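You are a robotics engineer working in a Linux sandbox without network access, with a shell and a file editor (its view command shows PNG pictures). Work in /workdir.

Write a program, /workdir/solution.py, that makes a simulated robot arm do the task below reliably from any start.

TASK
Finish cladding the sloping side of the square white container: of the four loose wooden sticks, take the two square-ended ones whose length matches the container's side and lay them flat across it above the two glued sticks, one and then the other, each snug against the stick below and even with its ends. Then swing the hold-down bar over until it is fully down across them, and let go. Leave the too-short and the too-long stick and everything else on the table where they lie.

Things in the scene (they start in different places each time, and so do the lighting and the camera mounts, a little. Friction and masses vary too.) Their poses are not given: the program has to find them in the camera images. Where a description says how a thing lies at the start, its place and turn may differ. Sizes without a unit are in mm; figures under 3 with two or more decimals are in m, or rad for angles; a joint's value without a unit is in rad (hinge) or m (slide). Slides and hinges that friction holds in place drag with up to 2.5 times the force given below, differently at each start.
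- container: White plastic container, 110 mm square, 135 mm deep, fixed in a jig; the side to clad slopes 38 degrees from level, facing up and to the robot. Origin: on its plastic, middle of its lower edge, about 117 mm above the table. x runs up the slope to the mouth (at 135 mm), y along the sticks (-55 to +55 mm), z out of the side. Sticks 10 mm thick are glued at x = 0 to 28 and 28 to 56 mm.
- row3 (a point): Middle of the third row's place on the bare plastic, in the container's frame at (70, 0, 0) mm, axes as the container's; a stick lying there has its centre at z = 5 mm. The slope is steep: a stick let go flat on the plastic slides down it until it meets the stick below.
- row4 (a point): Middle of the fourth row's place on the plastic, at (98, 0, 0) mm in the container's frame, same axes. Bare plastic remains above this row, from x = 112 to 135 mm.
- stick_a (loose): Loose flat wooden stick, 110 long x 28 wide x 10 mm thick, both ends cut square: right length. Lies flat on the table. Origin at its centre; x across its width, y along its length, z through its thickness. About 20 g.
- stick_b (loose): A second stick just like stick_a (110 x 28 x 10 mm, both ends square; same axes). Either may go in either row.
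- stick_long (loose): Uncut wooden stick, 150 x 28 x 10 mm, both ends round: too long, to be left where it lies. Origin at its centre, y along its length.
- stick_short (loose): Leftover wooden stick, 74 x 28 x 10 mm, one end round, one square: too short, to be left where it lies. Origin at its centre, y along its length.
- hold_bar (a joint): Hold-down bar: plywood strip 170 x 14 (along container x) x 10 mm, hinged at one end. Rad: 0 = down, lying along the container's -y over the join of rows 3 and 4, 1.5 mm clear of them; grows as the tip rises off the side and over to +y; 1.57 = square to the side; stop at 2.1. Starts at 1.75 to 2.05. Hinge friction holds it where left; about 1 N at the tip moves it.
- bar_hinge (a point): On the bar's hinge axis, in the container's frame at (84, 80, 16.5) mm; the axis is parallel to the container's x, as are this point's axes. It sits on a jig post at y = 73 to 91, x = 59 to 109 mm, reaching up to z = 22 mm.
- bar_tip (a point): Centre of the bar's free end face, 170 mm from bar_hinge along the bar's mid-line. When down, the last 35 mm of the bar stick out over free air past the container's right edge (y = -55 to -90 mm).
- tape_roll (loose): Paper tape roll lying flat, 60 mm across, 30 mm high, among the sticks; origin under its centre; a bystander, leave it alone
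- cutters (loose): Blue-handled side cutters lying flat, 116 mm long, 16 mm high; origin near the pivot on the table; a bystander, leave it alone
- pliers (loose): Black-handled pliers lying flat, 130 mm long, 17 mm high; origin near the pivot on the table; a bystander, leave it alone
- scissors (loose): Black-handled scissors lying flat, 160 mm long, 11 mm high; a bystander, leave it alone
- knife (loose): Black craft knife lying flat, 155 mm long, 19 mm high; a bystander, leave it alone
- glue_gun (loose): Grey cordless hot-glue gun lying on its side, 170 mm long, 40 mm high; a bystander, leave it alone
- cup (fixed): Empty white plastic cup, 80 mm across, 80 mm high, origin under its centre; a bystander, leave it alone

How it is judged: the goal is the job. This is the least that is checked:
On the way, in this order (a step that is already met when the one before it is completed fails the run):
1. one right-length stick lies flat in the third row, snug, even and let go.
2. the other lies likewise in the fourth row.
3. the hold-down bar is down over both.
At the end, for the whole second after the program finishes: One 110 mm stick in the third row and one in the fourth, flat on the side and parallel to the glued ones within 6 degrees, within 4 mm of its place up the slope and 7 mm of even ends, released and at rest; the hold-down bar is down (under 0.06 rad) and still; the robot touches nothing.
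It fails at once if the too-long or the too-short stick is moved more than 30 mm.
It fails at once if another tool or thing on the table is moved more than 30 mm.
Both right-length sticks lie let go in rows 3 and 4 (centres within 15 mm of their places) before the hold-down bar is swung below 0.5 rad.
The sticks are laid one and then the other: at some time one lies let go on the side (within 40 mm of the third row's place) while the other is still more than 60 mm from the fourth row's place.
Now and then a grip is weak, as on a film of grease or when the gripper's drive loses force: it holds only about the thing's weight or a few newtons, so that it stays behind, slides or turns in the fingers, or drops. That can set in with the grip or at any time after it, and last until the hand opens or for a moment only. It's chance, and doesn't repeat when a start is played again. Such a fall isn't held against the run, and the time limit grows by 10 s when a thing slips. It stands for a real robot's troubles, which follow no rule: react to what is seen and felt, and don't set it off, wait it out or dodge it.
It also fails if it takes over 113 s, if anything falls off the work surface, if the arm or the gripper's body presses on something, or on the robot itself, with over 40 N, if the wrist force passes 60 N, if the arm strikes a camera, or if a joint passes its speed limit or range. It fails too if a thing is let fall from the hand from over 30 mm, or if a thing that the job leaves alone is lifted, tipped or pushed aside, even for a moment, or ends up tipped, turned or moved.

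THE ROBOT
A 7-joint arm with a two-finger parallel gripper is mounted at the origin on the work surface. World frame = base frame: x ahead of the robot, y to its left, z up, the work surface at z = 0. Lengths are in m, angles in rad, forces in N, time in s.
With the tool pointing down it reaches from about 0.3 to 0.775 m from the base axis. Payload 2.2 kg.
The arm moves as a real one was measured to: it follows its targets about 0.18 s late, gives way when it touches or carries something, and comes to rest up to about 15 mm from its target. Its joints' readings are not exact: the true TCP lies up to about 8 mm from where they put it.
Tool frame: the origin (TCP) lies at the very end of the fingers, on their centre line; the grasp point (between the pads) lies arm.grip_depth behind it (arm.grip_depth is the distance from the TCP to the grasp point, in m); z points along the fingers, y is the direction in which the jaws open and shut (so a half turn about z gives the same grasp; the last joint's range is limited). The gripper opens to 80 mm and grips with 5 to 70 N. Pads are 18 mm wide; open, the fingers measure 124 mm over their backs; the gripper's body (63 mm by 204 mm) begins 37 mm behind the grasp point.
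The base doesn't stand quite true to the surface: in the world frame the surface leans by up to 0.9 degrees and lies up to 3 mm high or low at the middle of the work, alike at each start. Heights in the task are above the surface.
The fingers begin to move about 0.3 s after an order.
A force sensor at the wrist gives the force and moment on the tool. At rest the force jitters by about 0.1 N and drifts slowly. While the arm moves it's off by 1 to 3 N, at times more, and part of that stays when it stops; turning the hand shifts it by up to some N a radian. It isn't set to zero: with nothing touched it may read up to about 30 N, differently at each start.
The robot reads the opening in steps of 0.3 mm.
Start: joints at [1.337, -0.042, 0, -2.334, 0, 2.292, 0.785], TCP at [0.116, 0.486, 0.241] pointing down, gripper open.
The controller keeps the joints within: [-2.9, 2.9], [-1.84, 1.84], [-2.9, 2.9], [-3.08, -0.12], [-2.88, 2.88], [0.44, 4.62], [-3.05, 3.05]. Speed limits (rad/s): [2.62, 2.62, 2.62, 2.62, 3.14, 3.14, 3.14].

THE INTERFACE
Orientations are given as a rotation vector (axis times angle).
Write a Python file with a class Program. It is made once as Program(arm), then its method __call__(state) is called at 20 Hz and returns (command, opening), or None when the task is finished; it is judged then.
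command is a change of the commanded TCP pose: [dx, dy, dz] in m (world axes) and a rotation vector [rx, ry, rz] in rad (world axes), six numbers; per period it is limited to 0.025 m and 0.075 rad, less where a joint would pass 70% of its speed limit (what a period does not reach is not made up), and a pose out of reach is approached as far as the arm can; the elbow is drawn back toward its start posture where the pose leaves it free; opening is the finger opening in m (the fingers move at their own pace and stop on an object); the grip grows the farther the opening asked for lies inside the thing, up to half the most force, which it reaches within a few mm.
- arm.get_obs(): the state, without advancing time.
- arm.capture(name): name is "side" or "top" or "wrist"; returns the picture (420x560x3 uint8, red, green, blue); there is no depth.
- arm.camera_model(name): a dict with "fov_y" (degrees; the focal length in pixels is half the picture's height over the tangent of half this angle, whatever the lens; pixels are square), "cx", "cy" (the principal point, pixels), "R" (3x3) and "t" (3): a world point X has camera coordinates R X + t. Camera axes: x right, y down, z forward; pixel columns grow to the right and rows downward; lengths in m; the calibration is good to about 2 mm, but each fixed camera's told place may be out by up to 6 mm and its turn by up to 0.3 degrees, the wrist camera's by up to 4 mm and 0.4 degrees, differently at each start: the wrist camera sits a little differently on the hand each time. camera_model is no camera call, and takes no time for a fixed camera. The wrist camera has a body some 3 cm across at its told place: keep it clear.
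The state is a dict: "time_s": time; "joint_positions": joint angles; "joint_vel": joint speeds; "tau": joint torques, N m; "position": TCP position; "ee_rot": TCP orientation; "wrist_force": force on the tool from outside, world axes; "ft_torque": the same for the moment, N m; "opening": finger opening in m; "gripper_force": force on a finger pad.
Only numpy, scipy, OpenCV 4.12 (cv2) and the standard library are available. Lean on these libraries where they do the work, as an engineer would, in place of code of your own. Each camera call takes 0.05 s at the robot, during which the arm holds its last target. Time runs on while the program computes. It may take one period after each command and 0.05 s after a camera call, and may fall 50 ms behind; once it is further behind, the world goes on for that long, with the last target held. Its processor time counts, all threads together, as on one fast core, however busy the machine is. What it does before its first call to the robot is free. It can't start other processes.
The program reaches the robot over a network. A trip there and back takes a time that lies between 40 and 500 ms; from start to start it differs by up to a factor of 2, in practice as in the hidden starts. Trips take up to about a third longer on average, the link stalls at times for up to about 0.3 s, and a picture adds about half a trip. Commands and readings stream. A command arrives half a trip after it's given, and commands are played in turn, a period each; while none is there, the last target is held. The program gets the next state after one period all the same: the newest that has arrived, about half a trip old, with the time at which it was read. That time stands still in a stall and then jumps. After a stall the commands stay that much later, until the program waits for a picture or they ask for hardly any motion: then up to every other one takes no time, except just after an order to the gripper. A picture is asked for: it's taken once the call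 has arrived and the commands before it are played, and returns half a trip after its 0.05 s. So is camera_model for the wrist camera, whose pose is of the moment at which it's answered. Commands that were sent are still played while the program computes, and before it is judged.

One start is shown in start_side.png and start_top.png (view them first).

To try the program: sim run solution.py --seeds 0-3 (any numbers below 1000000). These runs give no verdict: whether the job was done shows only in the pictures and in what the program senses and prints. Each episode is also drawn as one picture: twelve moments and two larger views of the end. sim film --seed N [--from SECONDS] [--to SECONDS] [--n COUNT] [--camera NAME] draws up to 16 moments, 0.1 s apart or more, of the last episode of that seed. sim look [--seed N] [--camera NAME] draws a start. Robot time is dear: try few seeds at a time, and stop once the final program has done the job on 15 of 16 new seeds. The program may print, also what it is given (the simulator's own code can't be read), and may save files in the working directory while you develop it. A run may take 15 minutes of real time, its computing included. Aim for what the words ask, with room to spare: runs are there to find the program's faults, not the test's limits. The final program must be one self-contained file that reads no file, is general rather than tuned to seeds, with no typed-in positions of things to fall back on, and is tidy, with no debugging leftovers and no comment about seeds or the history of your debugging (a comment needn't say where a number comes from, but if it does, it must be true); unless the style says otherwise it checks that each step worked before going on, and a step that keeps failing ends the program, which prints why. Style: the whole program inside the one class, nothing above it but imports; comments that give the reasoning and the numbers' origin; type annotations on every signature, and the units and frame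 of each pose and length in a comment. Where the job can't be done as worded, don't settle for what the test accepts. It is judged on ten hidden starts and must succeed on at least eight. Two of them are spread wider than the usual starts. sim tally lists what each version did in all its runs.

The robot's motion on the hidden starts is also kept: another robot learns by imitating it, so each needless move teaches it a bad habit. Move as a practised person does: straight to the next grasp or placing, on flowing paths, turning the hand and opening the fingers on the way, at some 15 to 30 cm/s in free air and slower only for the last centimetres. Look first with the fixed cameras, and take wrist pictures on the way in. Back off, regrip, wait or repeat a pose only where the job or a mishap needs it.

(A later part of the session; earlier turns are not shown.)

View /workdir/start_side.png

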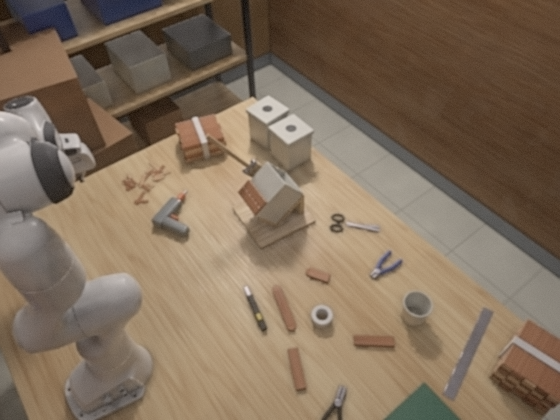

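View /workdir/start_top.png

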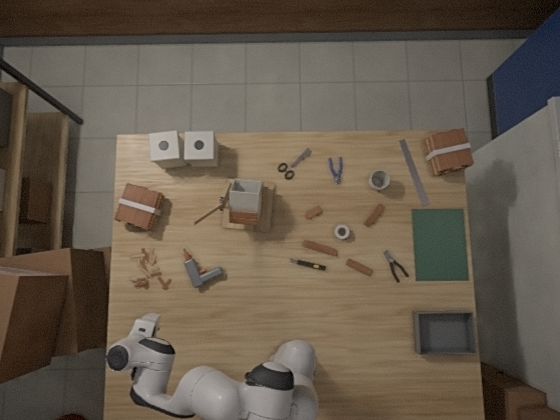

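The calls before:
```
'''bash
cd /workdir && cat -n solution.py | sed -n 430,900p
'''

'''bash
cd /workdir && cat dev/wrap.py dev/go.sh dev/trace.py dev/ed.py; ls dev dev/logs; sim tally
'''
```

```text
   430	            score = (np.min(terms, 0) + np.mean(terms, 0)) * self.in_work_area(self.cell_points(plane, count, cell))
   431	            if score.max() > best:
   432	                best = score.max()
   433	                band = self.cell_pose(plane, np.unravel_index(score.argmax(), score.shape), count, cell)
   434	                guess = band @ self.pose(turn=(0, -self.SLOPE, 0)) @ self.pose((-self.GLUED_TOP, 0, 0))
   435	        if best < 0.07:  # half of what the container scores in poor light
   436	            raise self.Failure("the container is not to be seen")
   437	        self.container, _ = self.fit(view, guess, self.container_edges(guess, view, 2),
   438	                                     (0.01, 0.01, 1e-4, 1e-4, 1e-4, 0.1), (4, 3, 2))
   439	
   440	    def find_sticks(self, view: View, centre: np.ndarray, count: int) -> list[tuple[float, np.ndarray]]:
   441	        """Length (m) and pose of the sticks in a square of 3 mm cells about a point (m, world frame)."""
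   442	        cell, peaks = 0.003, []
   443	        table = np.median(view.flatten(view.redness, self.pose(centre), count, cell))
   444	        red = np.clip(view.redness - table, 0, 0.2)
   445	        for yaw in np.arange(0, np.pi, np.pi / 24):
   446	            plane = self.pose(centre, yaw * self.UP)
   447	            grid = view.flatten(red, plane, count, cell)
   448	            inside = self.patches(grid, cell, (0.009, 0.021), itertools.product((-0.006, 0.006), (-0.036, -0.012, 0.012, 0.036)))
   449	            beside = self.patches(grid, cell, (0.009, 0.063), [(-0.024, 0), (0.024, 0)])
   450	            score = (np.min(inside, 0) - np.max(beside, 0))[17:-17, 17:-17]
   451	            for index in np.argwhere((score > 0.03) & (score == cv2.dilate(score, np.ones((15, 15), np.uint8)))):
   452	                peaks.append((score[tuple(index)], self.cell_pose(plane, index + 17, count, cell)))
   453	        sticks: list[tuple[float, np.ndarray]] = []
   454	        along = np.arange(-120, 121) * 0.001
   455	        for _, guess in sorted(peaks, key=lambda peak: -peak[0]):
   456	            offsets = [abs(self.place(np.linalg.inv(other), guess[:3, 3])) for _, other in sticks]
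   457	            if any(offset[0] < 0.02 and offset[1] < 0.06 for offset in offsets):
   458	                continue
   459	            guess = guess @ self.pose((0, 0, -self.STICK[2]))
   460	            edges = self.outline(-self.STICK, self.STICK, guess, view)
   461	            stick, _ = self.fit(view, guess, edges[edges[:, 7] == 0], (0.004, 0.004, 1e-4, 1e-4, 1e-4, 0.1), (3, 2))
   462	            line = self.place(stick, np.outer(along, (0, 1, 0)))
   463	            profile = view.sample(red, view.project(line)[None])[0]
   464	            gaps = np.r_[along[profile < 0.6 * np.median(profile[80:161])], along[[0, -1]]]
   465	            low, high = gaps[gaps < 0].max(), gaps[gaps >= 0].min()
   466	            sticks.append((high - low, stick @ self.pose((0, (low + high) / 2, 0))))
   467	        return sticks
   468	
   469	    def find_cup(self, view: View) -> None:
   470	        """Finds the cup, the one bystander taller than the gripper's body hangs: a grey disc."""
   471	        count, cell = self.WORK_CELLS, self.WORK_CELL
   472	        plane = self.pose((*self.WORK_CENTRE[:2], self.CUP_HEIGHT))
   473	        grid = view.flatten(view.redness, plane, count, cell)
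   474	        pale = np.clip(np.median(grid) - grid, 0, 0.08) * (grid > -0.15)  # not the green mat
   475	        ring = np.array([(np.cos(a), np.sin(a)) for a in np.arange(0, 2 * np.pi, np.pi / 6)])
   476	        inside = self.patches(pale, cell, (0.012, 0.012), [(0, 0), *(0.75 * self.CUP_RADIUS * ring)])
   477	        around = self.patches(pale, cell, (0.012, 0.012), 1.35 * self.CUP_RADIUS * ring)
   478	        score = cv2.blur(np.min(inside, 0) + np.mean(inside, 0) - 2 * np.mean(around, 0), (3, 3))
   479	        points = self.cell_points(plane, count, cell)
   480	        score[np.linalg.norm(points - self.container[:2, 3], axis=-1) < 0.17] = 0
   481	        self.cup = points[np.unravel_index(score.argmax(), score.shape)]
   482	
   483	    def find_clutter(self, view: View) -> None:
   484	        """Marks whatever differs from the table in hue, or is darker than a shadow."""
   485	        grid = view.flatten(view.rgb, self.pose(self.WORK_CENTRE), self.WORK_CELLS, self.WORK_CELL)
   486	        table = cv2.medianBlur(np.clip(grid, 1, 255).astype(np.uint8), 41)
   487	        red, green, blue = np.moveaxis(np.log(grid / table), 2, 0)
   488	        odd = (abs(red - green) > 0.07) | (abs(green - blue) > 0.16) | (green < -0.7)
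   489	        self.clutter = cv2.morphologyEx(odd.astype(np.uint8), cv2.MORPH_OPEN, np.ones((2, 2), np.uint8))
   490	
   491	    def behind_container(self, view: View, point: np.ndarray) -> bool:
   492	        """Whether the container's side covers a point (m, world frame) in a picture."""
   493	        side = self.place(self.container, self.lattice((-0.01, -0.06, 0), (self.MOUTH, 0.06, 0.01)))
   494	        hull = cv2.convexHull(view.project(side).astype(np.float32))
   495	        return cv2.pointPolygonTest(hull, tuple(view.project(point)), False) > 0
   496	
   497	    def right_sticks(self, view: View) -> list[np.ndarray]:
   498	        """Poses of the sticks on the table that a fixed camera shows about 110 mm long."""
   499	        return [pose for length, pose in self.find_sticks(view, self.WORK_CENTRE, 380)
   500	                if 0.098 < length < 0.130  # blur adds a few mm; the wrong sticks are 74 and 150 long
   501	                and self.in_work_area(pose[:3, 3]) and not self.behind_container(view, pose[:3, 3])]
   502	
   503	    def measure_stick(self, view: View, expected: np.ndarray) -> Optional[np.ndarray]:
   504	        """Pose of the right-length stick that a wrist picture shows nearest an expected pose."""
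   505	        sticks = self.find_sticks(view, np.r_[expected[:2, 3], 0.01], 90)
   506	        guesses = sorted((pose for _, pose in sticks), key=lambda pose: np.linalg.norm((pose - expected)[:3, 3]))
   507	        for guess, pitch in itertools.product(guesses, (0.005, 0.2)):  # a dropped one may lie aslant
   508	            if guess[:3, 1] @ expected[:3, 1] < 0:
   509	                guess = guess @ self.pose(turn=np.pi * self.UP)
   510	            edges = self.outline(-self.STICK, self.STICK, guess, view)
   511	            stick, found = self.fit(view, guess, edges, (0.01, 0.01, 0.01, pitch, 0.003, 0.1),
   512	                                    (14, 6, 3, 2), guess[:3, :3])
   513	            # The known size gives the height.  A wrong stick fits neither both ends nor that height.
   514	            parts = [self.share(found[part]) for part in (edges[:, 7] > 0, edges[:, 7] < 0, edges[:, 7] == 0)]
   515	            if min(parts) > 0.5 and -0.015 < stick[2, 3] < 0.035:
   516	                return stick
   517	        return None
   518	
   519	    def measure_container(self, view: View, rows: int, covered: bool = False) -> Optional[np.ndarray]:
   520	        """Pose of the container in a wrist picture, with so many rows clad and the next bare or covered."""
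   521	        edges = self.container_edges(self.container, view, rows)
   522	        if covered:
   523	            edges = edges[(edges[:, 0] < self.GLUED_TOP - 0.002) | (edges[:, 0] > 2 * self.STICK[0] * (rows + 1) + 0.003)]
   524	        fits = [self.fit(view, self.container, edges, (0.01, 0.01, 0.01, 0.002, 0.002, 0.03), reaches)
   525	                for reaches in ((12, 6, 3, 2), (40, 24, 12, 6, 3, 2))]
   526	        pose, found = max(fits, key=lambda fit: self.share(fit[1]))
   527	        near_ends = found[(edges[:, 7] > 0) & (edges[:, 1] > 0)]
   528	        return pose if min(self.share(found), self.share(near_ends)) > 0.5 else None
   529	
   530	    def measure_held(self, view: View) -> Optional[np.ndarray]:
   531	        """Pose in the tool frame of the gripped stick, which may have slid or turned."""
   532	        for slide, pitch in ((0, 0), (-0.015, 0), (0.015, 0), (0, 0.2), (0, -0.2)):
   533	            guess = self.pictured @ self.held @ self.pose((0, slide, 0), (pitch, 0, 0))
   534	            edges = self.outline(-self.STICK, self.STICK, guess, view)
   535	            stick, found = self.fit(view, guess, edges, (0.001, 0.01, 0.002, 0.05, 0.005, 0.01),
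   536	                                    (24, 10, 4, 2), guess[:3, :3])
   537	            if self.share(found) > 0.5 and self.share(found[edges[:, 7] > 0]) > 0.5:
   538	                return np.linalg.inv(self.pictured) @ stick
   539	        return None
   540	
   541	    def measure_laid(self, view: View, row: int) -> Optional[np.ndarray]:
   542	        """Pose in the container's frame of the stick that lies in or near a row."""
   543	        container = self.measure_container(view, row - 1, covered=True)
   544	        if container is None:
   545	            container = self.container
   546	        half, along, fits = self.STICK, np.arange(-30, 100) * 0.001, []
   547	        for x, yaw in itertools.product((0, 0.015, -0.012), (0, 0.25, -0.25)):
   548	            # The upper edge fixes all but the place along the row ...
   549	            stick = container @ self.row_pose(row) @ self.pose((x, 0, 0), yaw * self.UP)
   550	            upper = self.edge(half * (1, -0.7, 1), half * (1, 0.7, 1), (1, 0, 0))
   551	            stick, found = self.fit(view, stick, upper, (0.01, 1e-4, 1e-4, 1e-4, 1e-4, 0.1), (16, 8, 4, 2), stick[:3, :3])
   552	            # ... which the end under the camera gives: the red stops there.
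   553	            strip = np.array([[(x, y, half[2]) for y in along] for x in (0.004, 0.007, 0.01)])
   554	            profile = view.sample(view.redness, view.project(self.place(stick, strip))).mean(0)
   555	            pale = np.convolve(profile < np.median(profile[30:55]) - 0.09, np.ones(3), "valid") == 3
   556	            if not pale[40:].any():
   557	                continue
   558	            stick = stick @ self.pose((0, along[40 + pale[40:].argmax()] - half[1], 0))
   559	            end = self.edge(half * (-0.3, 1, 1), half * (0.9, 1, 1), (0, 1, 0), 0.002)
   560	            stick, at_end = self.fit(view, stick, end, (1e-4, 0.003, 1e-4, 1e-4, 1e-4, 1e-4), (5, 2), stick[:3, :3])
   561	            stick = np.linalg.inv(container) @ stick
   562	            if stick[0, 3] > self.row_pose(row)[0, 3] - 0.022 and self.share(at_end) > 0.4:  # else the row below
   563	                fits.append((self.share(found), stick))
   564	                if fits[-1][0] > 0.8:
   565	                    break
   566	        quality, stick = max(fits, key=lambda fit: fit[0], default=(0, None))
   567	        return stick if quality > 0.6 else None
   568	
   569	    def bar_shows(self, view: View) -> bool:
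   570	        """Whether a wrist picture shows the pale bar all across the join of rows 3 and 4."""
   571	        def redness(x: float, z: float) -> np.ndarray:
   572	            line = self.place(self.container, self.lattice((x, -0.048, z), (x, 0.02, z), 0.004))
   573	            return view.sample(view.redness, view.project(line)[None], np.nan)[0]
   574	
   575	        x, top = self.HINGE[0], self.HINGE[2] + self.BAR[2]
   576	        return any(np.mean(np.minimum(redness(x + shift - 0.02, 0.01), redness(x + shift + 0.02, 0.01))
   577	                           - redness(x + shift, top) > 0.05) > 0.7 for shift in (0, -0.004, 0.004))
   578	
   579	    # ------------------------------------------------------------------ planning
   580	
   581	    def hand_points(self, opening: float) -> np.ndarray:
   582	        """Points (m, tool frame) on the fingers, gripper body, camera, wrist and any held stick."""
   583	        half = opening / 2
   584	        ring = [(0.055 * np.cos(a), 0.055 * np.sin(a), z)
   585	                for a in np.arange(0, 2 * np.pi, np.pi / 4) for z in (-0.13, -0.17, -0.21, -0.25)]
   586	        parts = [self.lattice((-0.01, -half - 0.016, 0), (0.01, half + 0.016, -0.018)),
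   587	                 self.lattice((-0.032, -0.102, -0.046), (0.032, 0.102, -0.11), 0.035),
   588	                 self.lattice(self.mount[:3, 3] - 0.015, self.mount[:3, 3] + 0.015), ring]
   589	        if self.held is not None:
   590	            parts.append(self.place(self.held, self.lattice(-self.STICK, self.STICK, 0.04)))
   591	        return np.vstack(parts)
   592	
   593	    def clearance(self, points: np.ndarray) -> np.ndarray:
   594	        """Distance (m) from points (m, world frame) to the container, post, raised bar or cup."""
   595	        def to_box(local: np.ndarray, low: Iterable[float], high: Iterable[float]) -> np.ndarray:
   596	            excess = np.maximum(np.subtract(low, local), np.subtract(local, high))
   597	            return np.linalg.norm(np.maximum(excess, 0), axis=-1) + np.minimum(excess.max(-1), 0)
   598	
   599	        local = self.place(np.linalg.inv(self.container), points)
   600	        # The wedge that the bar may start in, 1.75 to 2.05 rad, lies along the middle one's line.
   601	        bar = self.place(np.linalg.inv(self.pose(self.HINGE, (-1.9, 0, 0))), local)
   602	        distances = [to_box(local, (0, -0.055, -0.11), (self.MOUTH, 0.055, 0.01)),
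   603	                     to_box(local, (0.059, 0.073, -0.2), (0.109, 0.091, 0.022)),
   604	                     to_box(bar, (-0.007, -0.17, -0.005), (0.007, 0, 0.005)) - 0.15 * np.clip(-bar[..., 1], 0, 0.17),
   605	                     to_box(self.place(np.linalg.inv(self.level_container()), points),  # the jig's supports
   606	                            (0.06, -0.06, 0), (0.175, 0.06, 0.11))]
   607	        radial = np.linalg.norm(points[..., :2] - self.cup, axis=-1) - self.CUP_RADIUS
   608	        distances.append(np.maximum(radial, points[..., 2] - self.CUP_HEIGHT))
   609	        return np.min(distances, 0)
   610	
   611	    def cells(self, points: np.ndarray) -> np.ndarray:
   612	        """(Column, row) in the clutter grid of points (m, world frame)."""
   613	        index = (points[..., :2] - self.WORK_CENTRE[:2] - self.drift) / self.WORK_CELL + (self.WORK_CELLS - 1) / 2
   614	        return np.clip(np.round(index), 0, self.WORK_CELLS - 1).astype(np.int32)
   615	
   616	    def footprint(self, pose: np.ndarray, half_sizes: np.ndarray) -> np.ndarray:
   617	        """Outline in the clutter grid of a box (m) centred on a pose."""
   618	        return cv2.convexHull(self.cells(self.place(pose, self.lattice(-half_sizes, half_sizes))))
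   619	
   620	    def plan_grasp(self, stick: np.ndarray) -> Optional[tuple[float, np.ndarray, np.ndarray]]:
   621	        """Cost, the stick's pose with +y toward the camera, and the TCP pose in that frame.
   622	
   623	        Leaning the wrist away from the camera, or gripping short of the middle, keeps the
   624	        camera off the raised bar at the placing.  A grip at the middle is preferred.
< truncated lines 196-226 >
...	                    + 250 * max(0.025 - tall, 0) + 250 * max(0.012 - flat, 0))
   656	            if tall > 0.002:
   657	                options.append((cost, turned, grip))
   658	        options.sort(key=lambda option: option[0])
   659	        return next((option for option in options if self.reachable(self.vector(option[1] @ option[2]))), None)
   660	
   661	    def route(self, first: list[Leg], last: list[Leg]) -> list[Leg]:
   662	        """Joins two sets of legs by the shortest arch that keeps the hand clear of everything."""
   663	        start, end = first[-1][0] if first else self.sent[-1], last[0][0]
   664	        routes = []
   665	        for rise, shares in itertools.product(np.arange(0, 0.36, 0.03), ((0.3, 0.7), (0.15, 0.5), (0.5, 0.85), (0, 0.6), (0.4, 1), (0, 1))):
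   666	            vias = [start + share * (end - start) for share in shares]
   667	            for via in vias:
   668	                via[2] = max(via[2], min(start[2], end[2]) + rise)
   669	                via[:2] *= max(0.34 / np.linalg.norm(via[:2]), 1)  # stay off the arm's base
   670	            corners = np.array([start, *vias, end])
   671	            routes.append((np.linalg.norm(np.diff(corners[:, :3], axis=0), axis=1).sum(), corners))
   672	        hand, best = self.hand_points(0.05), (-np.inf, None)
   673	        for _, corners in sorted(routes, key=lambda route: route[0]):
   674	            path = np.vstack([np.linspace(a, b, int(np.linalg.norm((b - a)[:3]) / 0.03) + 3) for a, b in zip(corners, corners[1:])])
   675	            points = path[:, None, :3] + hand @ self.turns(path).as_matrix().transpose(0, 2, 1)
   676	            gaps = self.clearance(points).min(1)
   677	            # 35 mm allows for rounded corners and lag; the two ends are as tight as they are.
   678	            away = [np.linalg.norm(path[:, :3] - path[k, :3], axis=1) for k in (0, -1)]
   679	            spare = (gaps - np.minimum(0.035, np.minimum(gaps[0] + 0.1 * away[0], gaps[-1] + 0.1 * away[1]) - 0.003)).min()
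   680	            best = max(best, (spare, corners), key=lambda route: route[0])
   681	            if spare >= 0:
   682	                break
   683	        return first + [(via, self.TRAVEL_SPEED) for via in best[1][1:-1]] + last
   684	
   685	    # ------------------------------------------------------------------ moving
   686	
   687	    def timed_path(self, legs: list[Leg], blend: int) -> np.ndarray:
   688	        """Hand vectors, one per period, along legs whose corners and ends are eased over some periods."""
   689	        knots, times, joints = [self.wanted], [0.0], self.state["joint_positions"]
   690	        joints, _ = self.inverse(self.wanted, joints, 3, 0.05)
   691	        for goal, speed in legs:
   692	            start = knots[-1]
   693	            time = max(np.linalg.norm((goal - start)[:3]) / speed, np.linalg.norm((goal - start)[3:]) / self.TURN_SPEED)
   694	            pieces = int(time / 0.12) + 1
   695	            for knot in np.linspace(start, goal, pieces + 1)[1:]:
   696	                before, (joints, _) = joints, self.inverse(knot, joints, 2, time / pieces / 2)
   697	                knots.append(knot)
   698	                times.append(times[-1] + max(time / pieces, (abs(joints - before) / self.JOINT_SPEED).max(), 1e-4))
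   699	        clock = np.arange(2 - blend, np.ceil(times[-1] / self.PERIOD) + blend) * self.PERIOD
   700	        window = np.hanning(blend + 2)[1:-1]
   701	        return np.stack([np.convolve(np.interp(clock, times, column), window / window.sum(), "valid")
   702	                         for column in np.transpose(knots)], 1)
   703	
   704	    def delay(self) -> int:
   705	        """Periods from a command to its effect in the state: a round trip and the arm's lag."""
   706	        return min(round((float(np.median(self.trips)) + 0.22) / self.PERIOD), 20)
   707	
   708	    def step(self, wanted: np.ndarray, servo: bool = False) -> tuple[np.ndarray, float]:
   709	        """The command that takes the hand to a hand vector.
   710	
   711	        Friction leaves the arm several mm off its target.  With servo set, that offset is
   712	        read from the difference between the state and the command it answers, and taken out.
   713	        """
   714	        if servo and self.fresh:
   715	            # Of the commands that the state may answer, the nearest counts: timing isn't error.
   716	            late = self.delay()
   717	            offsets = np.array(self.sent[-late - 2 - min(self.stalled, 6):2 - late]) - self.vector(self.tcp())
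   718	            offset = offsets[np.linalg.norm((offsets - self.bias)[:, :3], axis=1).argmin()]
   719	            limit = np.repeat((0.003, 0.01), 3)
   720	            self.bias = self.bias + np.clip(0.22 * (offset - self.bias), -limit, limit)
   721	        self.wanted, before = wanted, self.sent[-1]
   722	        self.sent.append(wanted + self.bias)
   723	        turn = self.turns(self.sent[-1]) * self.turns(before).inv()
   724	        return np.r_[self.sent[-1][:3] - before[:3], turn.as_rotvec()], self.opening
   725	
   726	    def check_hold(self) -> None:
   727	        """Raises if a gripped stick got away: the fingers then shut further."""
   728	        if self.held is not None and self.state["opening"] < 0.024:
   729	            self.lost, self.held = self.tcp() @ self.held, None
   730	            raise self.Mishap("the stick slipped out of the fingers")
   731	
   732	    def move(self, legs: list[Leg], blend: int = 13, servo: bool = False,
   733	             until: Callable[[], bool] = lambda: False) -> Steps:
   734	        """Follows legs; if a held stick is lost, the hand eases to a stop."""
   735	        if not servo:
   736	            self.wanted, self.bias = self.sent[-1], np.zeros(6)
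   737	        for wanted in self.timed_path(legs, blend):
   738	            if until():
   739	                return
   740	            speed = wanted - self.wanted
   741	            try:
   742	                self.check_hold()
   743	            except self.Mishap:
   744	                for share in (0.8, 0.6, 0.4, 0.2):
   745	                    yield self.step(self.wanted + share * speed)
   746	                raise
   747	            yield self.step(wanted, servo)
   748	
   749	    def hold(self, seconds: float, until: Callable[[], bool] = lambda: False, servo: bool = False) -> Steps:
   750	        """Keeps the target for a time; returns whether the condition came true before that."""
   751	        for _ in range(round(seconds / self.PERIOD)):
   752	            if until():
   753	                return True
   754	            self.check_hold()
   755	            if servo:
   756	                yield self.step(self.wanted, True)
   757	            else:
   758	                self.sent.append(self.sent[-1])
   759	                yield np.zeros(6), self.opening
   760	        return False
   761	
   762	    def glance(self) -> Steps:
   763	        """Returns a wrist picture taken at the end of a move, once the arm has nearly caught up."""
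   764	        yield from self.hold(0.1)
   765	        view = self.look("wrist")
   766	        self.check_hold()
   767	        return view
   768	
   769	    def land(self, tcp: np.ndarray, normal: np.ndarray, near: float) -> Steps:
   770	        """Comes down along a surface's normal (world frame) onto a TCP pose.
   771	
   772	        Ends within `near` (m) of it or at a touch; returns the height (m) left above it.
   773	        """
   774	        here, goal, rise = self.vector(self.tcp()), self.vector(tcp), np.r_[normal, 0, 0, 0]
   775	        self.wanted, self.bias = here, self.sent[-1] - here
   776	        unloaded = self.state["wrist_force"]
   777	
   778	        def height() -> float:
   779	            return float((self.state["position"] - goal[:3]) @ normal)
   780	
   781	        def touching() -> bool:  # motion alone reads as up to 3 N
   782	            return (self.state["wrist_force"] - unloaded) @ normal > 5.0
   783	
   784	        # Sideways errors are taken out above the neighbours.  The arm is heavy, so a touch
   785	        # at 5 cm/s gives over 30 N: the last centimetre goes at half that.
   786	        legs = [(goal + max(0.4 * height(), 0.012) * rise, 0.16), (goal + 0.012 * rise, 0.10), (goal, 0.025)]
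   787	        yield from self.move(legs, 7, True, lambda: touching() and height() < 0.03)
   788	        yield from self.hold(2.0, lambda: height() < near or touching(), True)
   789	        if touching():  # press no further
   790	            shortfall = (height() - (self.wanted - goal) @ rise) * rise
   791	            self.wanted, self.bias = self.wanted + shortfall, self.bias - shortfall
   792	        return height()
   793	
   794	    def lift_off(self, normal: np.ndarray, height: float) -> list[Leg]:
   795	        """Legs that leave a surface by a height (m) along its normal (world frame).
   796	
   797	        Each joint that reverses stands still until its target has crossed the friction band,
   798	        which bends the path and drags the stick.  The first leg crosses all bands at once.
   799	        """
   800	        _, jacobian = self.forward(self.state["joint_positions"])
   801	        rates = np.linalg.pinv(jacobian, 0.02) @ np.r_[normal, 0, 0, 0]  # rad per m
   802	        twist = jacobian @ (2 * self.JOINT_STICTION * np.tanh(rates / 0.5))
   803	        turned = self.pose(self.sent[-1][:3] + twist[:3], twist[3:])
   804	        turned[:3, :3] = turned[:3, :3] @ self.turns(self.sent[-1]).as_matrix()
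   805	        start, rise = self.vector(turned), np.r_[normal, 0, 0, 0]
   806	        return [(start, 0.12), (start + 0.012 * rise, 0.08), (start + height * rise, 0.2)]
   807	
   808	    def rise(self, normal: np.ndarray, height: float) -> Steps:
   809	        """Leaves a surface by a height (m) along its normal (world frame)."""
   810	        yield from self.move(self.lift_off(normal, height), 5)
   811	
   812	    # ------------------------------------------------------------------ the job
   813	
   814	    def job(self) -> Steps:
   815	        """Look, clad both rows, close the bar."""
   816	        self.home = self.state["joint_positions"]
   817	        self.flange = np.linalg.inv(self.forward(self.home)[0]) @ self.tcp()
   818	        self.wanted = self.vector(self.tcp())
   819	        self.sent = [self.wanted]
   820	        self.calibrate_wrist_camera()
   821	        top = self.look("top")
   822	        self.find_container(top)
   823	        self.find_cup(top)
   824	        self.find_clutter(top)
   825	        self.sticks = self.right_sticks(top)
   826	        for row in (3, 4):
   827	            yield from self.clad(row)
   828	        yield from self.close_bar()
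   829	
   830	    def clad(self, row: int) -> Steps:
   831	        """Gets a stick into a row, starting over after a mishap."""
   832	        for _ in range(5):
   833	            self.lost = None
   834	            try:
   835	                yield from self.pick()
   836	                yield from self.lay(row)
   837	                yield from self.even_up(row)
   838	                return
   839	            except self.Mishap as reason:
   840	                print(f"Row {row}: {reason}")
   841	            try:
   842	                if self.held is not None:
   843	                    yield from self.put_back()
   844	                elif self.lost is not None and self.clearance(self.lost[:3, 3] - np.outer((0, 0.05, 0.1), self.UP)).min() < 0.02:
   845	                    yield from self.even_up(row)  # it fell on the container, perhaps into the row
   846	                    return
   847	            except self.Mishap as reason:
   848	                print(f"Row {row}: {reason}")
   849	            if self.lost is not None:
   850	                self.locate_lost()
   851	        raise self.Failure(f"five tries did not get a stick into row {row}")
   852	
   853	    def note_sticks(self, sticks: list[np.ndarray]) -> None:
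   854	        """Adds those of some stick poses that are not listed yet."""
   855	        for stick in sticks:
   856	            if all(np.linalg.norm((stick - other)[:2, 3]) > 0.03 for other in self.sticks):
   857	                self.sticks.append(stick)
   858	
   859	    def locate_lost(self) -> None:
   860	        """Lists a stick that slipped: where it lay if it stayed behind, else where it's seen."""
   861	        if np.linalg.norm((self.lost - self.source)[:3, 3]) < 0.06:
   862	            self.note_sticks([self.source])
   863	            return
   864	        known = len(self.sticks)
   865	        for camera in ("side", "top"):
   866	            if len(self.sticks) == known:
   867	                self.note_sticks(self.right_sticks(self.look(camera)))
   868	
   869	    def choose_grasp(self) -> Steps:
   870	        """Takes the handiest stick off the list, looking again if need be; returns its grasp."""
   871	        for camera in (None, "top", "side", "aside", "side"):
   872	            if camera == "aside":  # the arm may hide it: stand high and to the left
   873	                aside = self.pose((0, 0.35, 0.35)) @ self.pose((0.25, 0, 0)) @ self.hand_at((0, 0, 0))
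   874	                yield from self.move(self.route([], [(self.vector(aside), self.TRAVEL_SPEED)]))
   875	                camera = "top"
   876	            if camera:
   877	                self.note_sticks(self.right_sticks(self.look(camera)))
   878	            plans = [(*plan, k) for k, plan in enumerate(map(self.plan_grasp, self.sticks)) if plan]
   879	            if plans:
   880	                _, stick, grip, index = min(plans, key=lambda plan: plan[0])
   881	                del self.sticks[index]
   882	                return stick, grip
   883	        raise self.Failure("no right-length stick is in sight with room for the hand")
   884	
   885	    def pick(self) -> Steps:
   886	        """Goes to a right-length stick, measures it from above and grips it."""
   887	        expected, grip = yield from self.choose_grasp()
   888	        # From 80 mm up, and back far enough for a leaning camera, the whole stick shows.
   889	        camera = grip @ self.mount
   890	        back = min(0.2 * (0.1 - camera[1, 2]) - camera[1, 3], 0)
   891	        above, higher = (self.vector(expected @ self.pose((0, back, z)) @ grip) for z in (0.08, 0.12))
   892	        legs = [(above, 0.2)]
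   893	        if np.linalg.norm((self.sent[-1] - above)[:2]) > 0.06:
   894	            legs = [(higher, self.TRAVEL_SPEED)] + legs
   895	        self.opening = self.OPEN_TO_LOOK
   896	        yield from self.move(self.route([], legs))
   897	        stick = self.measure_stick((yield from self.glance()), expected)
   898	        if stick is None:
   899	            yield from self.move([(higher + (0, 0, 0.03, 0, 0, 0), 0.15)], 7)
   900	            stick = self.measure_stick((yield from self.glance()), expected)
```

```text

import pickle, os, time
_Base = Program
def _show(T): return None if T is None else np.round(np.r_[T[:3,3]*1e3,np.degrees(cv2.Rodrigues(T[:3,:3])[0].ravel())],1).tolist()
class Program(_Base):
    def __init__(s, arm):
        super().__init__(arm); s._log=[]; s._pics=[]; s._id=None
    def _p(s,*a): print('%.1f'%s.state['time_s'],*a)
    def __call__(s, st):
        try: r=super().__call__(st)
        except Exception:
            import traceback; print(traceback.format_exc()); r=None
        g=s.steps; names=[]
        while g is not None and getattr(g,'gi_frame',None): names.append(g.gi_frame.f_code.co_name); g=g.gi_yieldfrom
        s._log.append(dict(st,wanted=s.wanted.copy(),sent=s.sent[-1].copy(),tag='/'.join(names[1:]),op=s.opening,C=s.container.copy()))
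        if r is None or st['time_s']>111:
            s._id=s._id or '%d'%(time.time()*1e3)
            pickle.dump((s._log,s._pics),open('/workdir/dev/logs/%s.pkl'%s._id,'wb'))
            if r is None: print('log',s._id,'trip %.2f'%np.median(s.trips))
        return r
    def look(s, c):
        cap=s.arm.capture; box=[]
        class A:
            def __getattr__(_,n): return getattr(arm,n)
            def capture(_,n): box.append(cap(n)); return box[0]
        arm=s.arm; s.arm=A(); v=super().look(c); s.arm=arm
        s._pics.append(dict(cam=c,img=box[0],state=s.state,matrix=v.matrix,eye=v.eye,hidden=v.hidden.copy(),pictured=s.pictured,mount=s.mount,C=s.container,held=s.held)); return v
    def measure_stick(s,v,e,*a):
        r=super().measure_stick(v,e,*a); s._p('stick',_show(r),'d',None if r is None else _show(np.linalg.inv(e)@r)); return r
    def measure_held(s,v):
        r=super().measure_held(v); s._p('held',_show(np.linalg.inv(s.held))[:3],'change',None if r is None else _show(np.linalg.inv(s.held)@r)); return r
    def measure_container(s,v,n,**k):
        c=s.container; r=super().measure_container(v,n,**k); s._p('cont',None if r is None else _show(np.linalg.inv(c)@r)); return r
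    def measure_laid(s,v,row,*a):
        r=super().measure_laid(v,row,*a); s._p('LAID',row,_show(r)); return r
    def land(s,tcp,n,*a,**k):
        t=s.state['time_s']; f=s.state['wrist_force']; r=yield from super().land(tcp,n,*a,**k)
        s._p('land %.1fs'%(s.state['time_s']-t),'err(tool)',_show(np.linalg.inv(tcp)@s.tcp()),'h %.1f F %.1f'%((s.state['position']-tcp[:3,3])@n*1e3,(s.state['wrist_force']-f)@n)); return r
    def bar_shows(s,v):
        r=super().bar_shows(v); s._p('bar',r); return r
    def choose_grasp(s):
        r=yield from super().choose_grasp(); s._p('GRASP at',_show(r[0]),'off %.0f lean %.0f'%(r[1][1,3]*1e3,np.degrees(np.arcsin(r[1][1,2]))),'yaw %.0f'%np.degrees(s.vector(r[0]@r[1])[3]),'C',_show(s.level_container())); return r
cd /workdir; mkdir -p dev/logs; cat solution.py dev/wrap.py > dev/run.py; sim run dev/run.py --seeds $1
import sys,pickle,glob,numpy as np
np.set_printoptions(precision=1,suppress=True,linewidth=200,floatmode='fixed')
f=f'/workdir/dev/logs/{sys.argv[1]}.pkl' if sys.argv[1]!='-' else sorted(glob.glob('/workdir/dev/logs/*'))[-1]
log,pics=pickle.load(open(f,'rb'));a,b,k=map(float,sys.argv[2:5]);f0=None
for i,l in enumerate(log):
    if a<=l['time_s']<=b and i%k==0:
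        C=l['C'] if len(sys.argv)>5 else np.eye(4);L=lambda p:(p-C[:3,3])@C[:3,:3]*1e3
        f0=l['wrist_force'] if f0 is None else f0
        print('%.2f'%l['time_s'],l['tag'],'want',L(l['wanted'][:3]),'is',L(l['position']),'bias',(l['sent']-l['wanted'])[:3]@C[:3,:3]*1e3,'F',(l['wrist_force']-f0)@C[:3,:3],'%.1f %.0f'%(l['opening']*1e3,l['gripper_force']),'v%.2f'%abs(l['joint_vel']/[2.62,2.62,2.62,2.62,3.14,3.14,3.14]).max())
class Ed:
    def __enter__(s): s.s=open('/workdir/solution.py').read();return s
    def __exit__(s,t,*a):
        if t is None: open('/workdir/solution.py','w').write(s.s)
    def rep(s,a,b):
        assert s.s.count(a)==1,(s.s.count(a),a);s.s=s.s.replace(a,b)
    def cut(s,a,b,new):
        i=s.s.index(a);j=s.s.index(b,i) if b else len(s.s);s.s=s.s[:i]+new+s.s[j:]
dev:
a.png
b.png
c.png
data.pkl
data.py
ed.py
g_1799220846709.pkl
g_1799220846858.pkl
go.sh
grab.py
kin.py
l_0_side.png
l_0_top.png
l_0_wrist.png
l_10_side.png
l_10_top.png
l_10_wrist.png
l_11_side.png
l_11_top.png
l_11_wrist.png
l_12_side.png
l_12_top.png
l_12_wrist.png
l_13_side.png
l_13_top.png
l_13_wrist.png
l_14_side.png
l_14_top.png
l_14_wrist.png
l_15_side.png
l_15_top.png
l_15_wrist.png
l_16_side.png
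l_16_top.png
l_16_wrist.png
l_17_side.png
l_17_top.png
l_17_wrist.png
l_18_side.png
l_18_top.png
l_18_wrist.png
l_19_side.png
l_19_top.png
l_19_wrist.png
l_1_side.png
l_1_top.png
l_1_wrist.png
l_20_side.png
l_20_top.png
l_20_wrist.png
l_21_side.png
l_21_top.png
l_21_wrist.png
l_22_side.png
l_22_top.png
l_22_wrist.png
l_23_side.png
l_23_top.png
l_23_wrist.png
l_24_side.png
l_24_top.png
l_24_wrist.png
l_25_side.png
l_25_top.png
l_25_wrist.png
l_26_side.png
l_26_top.png
l_26_wrist.png
l_27_side.png
l_27_top.png
l_27_wrist.png
l_28_side.png
l_28_top.png
l_28_wrist.png
l_29_side.png
l_29_top.png
l_29_wrist.png
l_2_side.png
l_2_top.png
l_2_wrist.png
l_30_side.png
l_30_top.png
l_30_wrist.png
l_31_side.png
l_31_top.png
l_31_wrist.png
l_32_side.png
l_32_top.png
l_32_wrist.png
l_33_side.png
l_33_top.png
l_33_wrist.png
l_34_side.png
l_34_top.png
l_34_wrist.png
l_35_side.png
l_35_top.png
l_35_wrist.png
l_36_side.png
l_36_top.png
l_36_wrist.png
l_37_side.png
l_37_top.png
l_37_wrist.png
l_38_side.png
l_38_top.png
l_38_wrist.png
l_39_side.png
l_39_top.png
l_39_wrist.png
l_3_side.png
l_3_top.png
l_3_wrist.png
l_40_side.png
l_40_top.png
l_40_wrist.png
l_41_side.png
l_41_top.png
l_41_wrist.png
l_42_side.png
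l_42_top.png
l_42_wrist.png
l_43_side.png
l_43_top.png
l_43_wrist.png
l_44_side.png
l_44_top.png
l_44_wrist.png
l_45_side.png
l_45_top.png
l_45_wrist.png
l_46_side.png
l_46_top.png
l_46_wrist.png
l_47_side.png
l_47_top.png
l_47_wrist.png
l_48_side.png
l_48_top.png
l_48_wrist.png
l_49_side.png
l_49_top.png
l_49_wrist.png
l_4_side.png
l_4_top.png
l_4_wrist.png
l_50_side.png
l_50_top.png
l_50_wrist.png
l_51_side.png
l_51_top.png
l_51_wrist.png
l_52_side.png
l_52_top.png
l_52_wrist.png
l_53_side.png
l_53_top.png
l_53_wrist.png
l_54_side.png
l_54_top.png
l_54_wrist.png
l_55_side.png
l_55_top.png
l_55_wrist.png
l_56_side.png
l_56_top.png
l_56_wrist.png
l_57_side.png
l_57_top.png
l_57_wrist.png
l_58_side.png
l_58_top.png
l_58_wrist.png
l_59_side.png
l_59_top.png
l_59_wrist.png
l_5_side.png
l_5_top.png
l_5_wrist.png
l_6_side.png
l_6_top.png
l_6_wrist.png
l_7_side.png
l_7_top.png
l_7_wrist.png
l_8_side.png
l_8_top.png
l_8_wrist.png
l_9_side.png
l_9_top.png
l_9_wrist.png
lines.py
logs
m_side.png
m_top.png
off.py
per.py
pics.py
run.py
t_fric.py
t_j.py
t_one.py
t_pad.py
t_pad2.py
t_re.py
t_sing.py
t_sing2.py
t_sing3.py
t_top.py
t_wrist.py
trace.py
wrap.py

dev/logs:
1799221972559.pkl
1799222299364.pkl
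1799222299862.pkl
1799222310262.pkl
1799222340742.pkl
1799222593646.pkl
1799222601164.pkl
1799222604349.pkl
1799222605477.pkl
1799222695752.pkl
1799222696603.pkl
1799222712398.pkl
1799222717481.pkl
1799222738387.pkl
1799222745035.pkl
1799222769144.pkl
1799222771430.pkl
version 1, dev/grab.py: 2 runs, on seeds 0-1; peak wrist force 0 N, highest fall 0 mm, largest shift of a thing to be left alone 0 mm
version 2, dev/data.py: 1 runs, on seeds 0; peak wrist force 17 N, highest fall 2 mm, largest shift of a thing to be left alone 0 mm
version 3, dev/run.py: 1 runs, on seeds 0; peak wrist force 8 N, highest fall 2 mm, largest shift of a thing to be left alone 0 mm
version 4, dev/run.py: 4 runs, on seeds 1-4; peak wrist force 32 N, highest fall 75 mm, largest shift of a thing to be left alone 0 mm
version 5, dev/run.py: 4 runs, on seeds 1-4; peak wrist force 26 N, highest fall 2 mm, largest shift of a thing to be left alone 0 mm
version 6, dev/run.py: 8 runs, on seeds 5-12; peak wrist force 15 N, highest fall 2 mm, largest shift of a thing to be left alone 0 mm
The program as it stands hasn't run.
```

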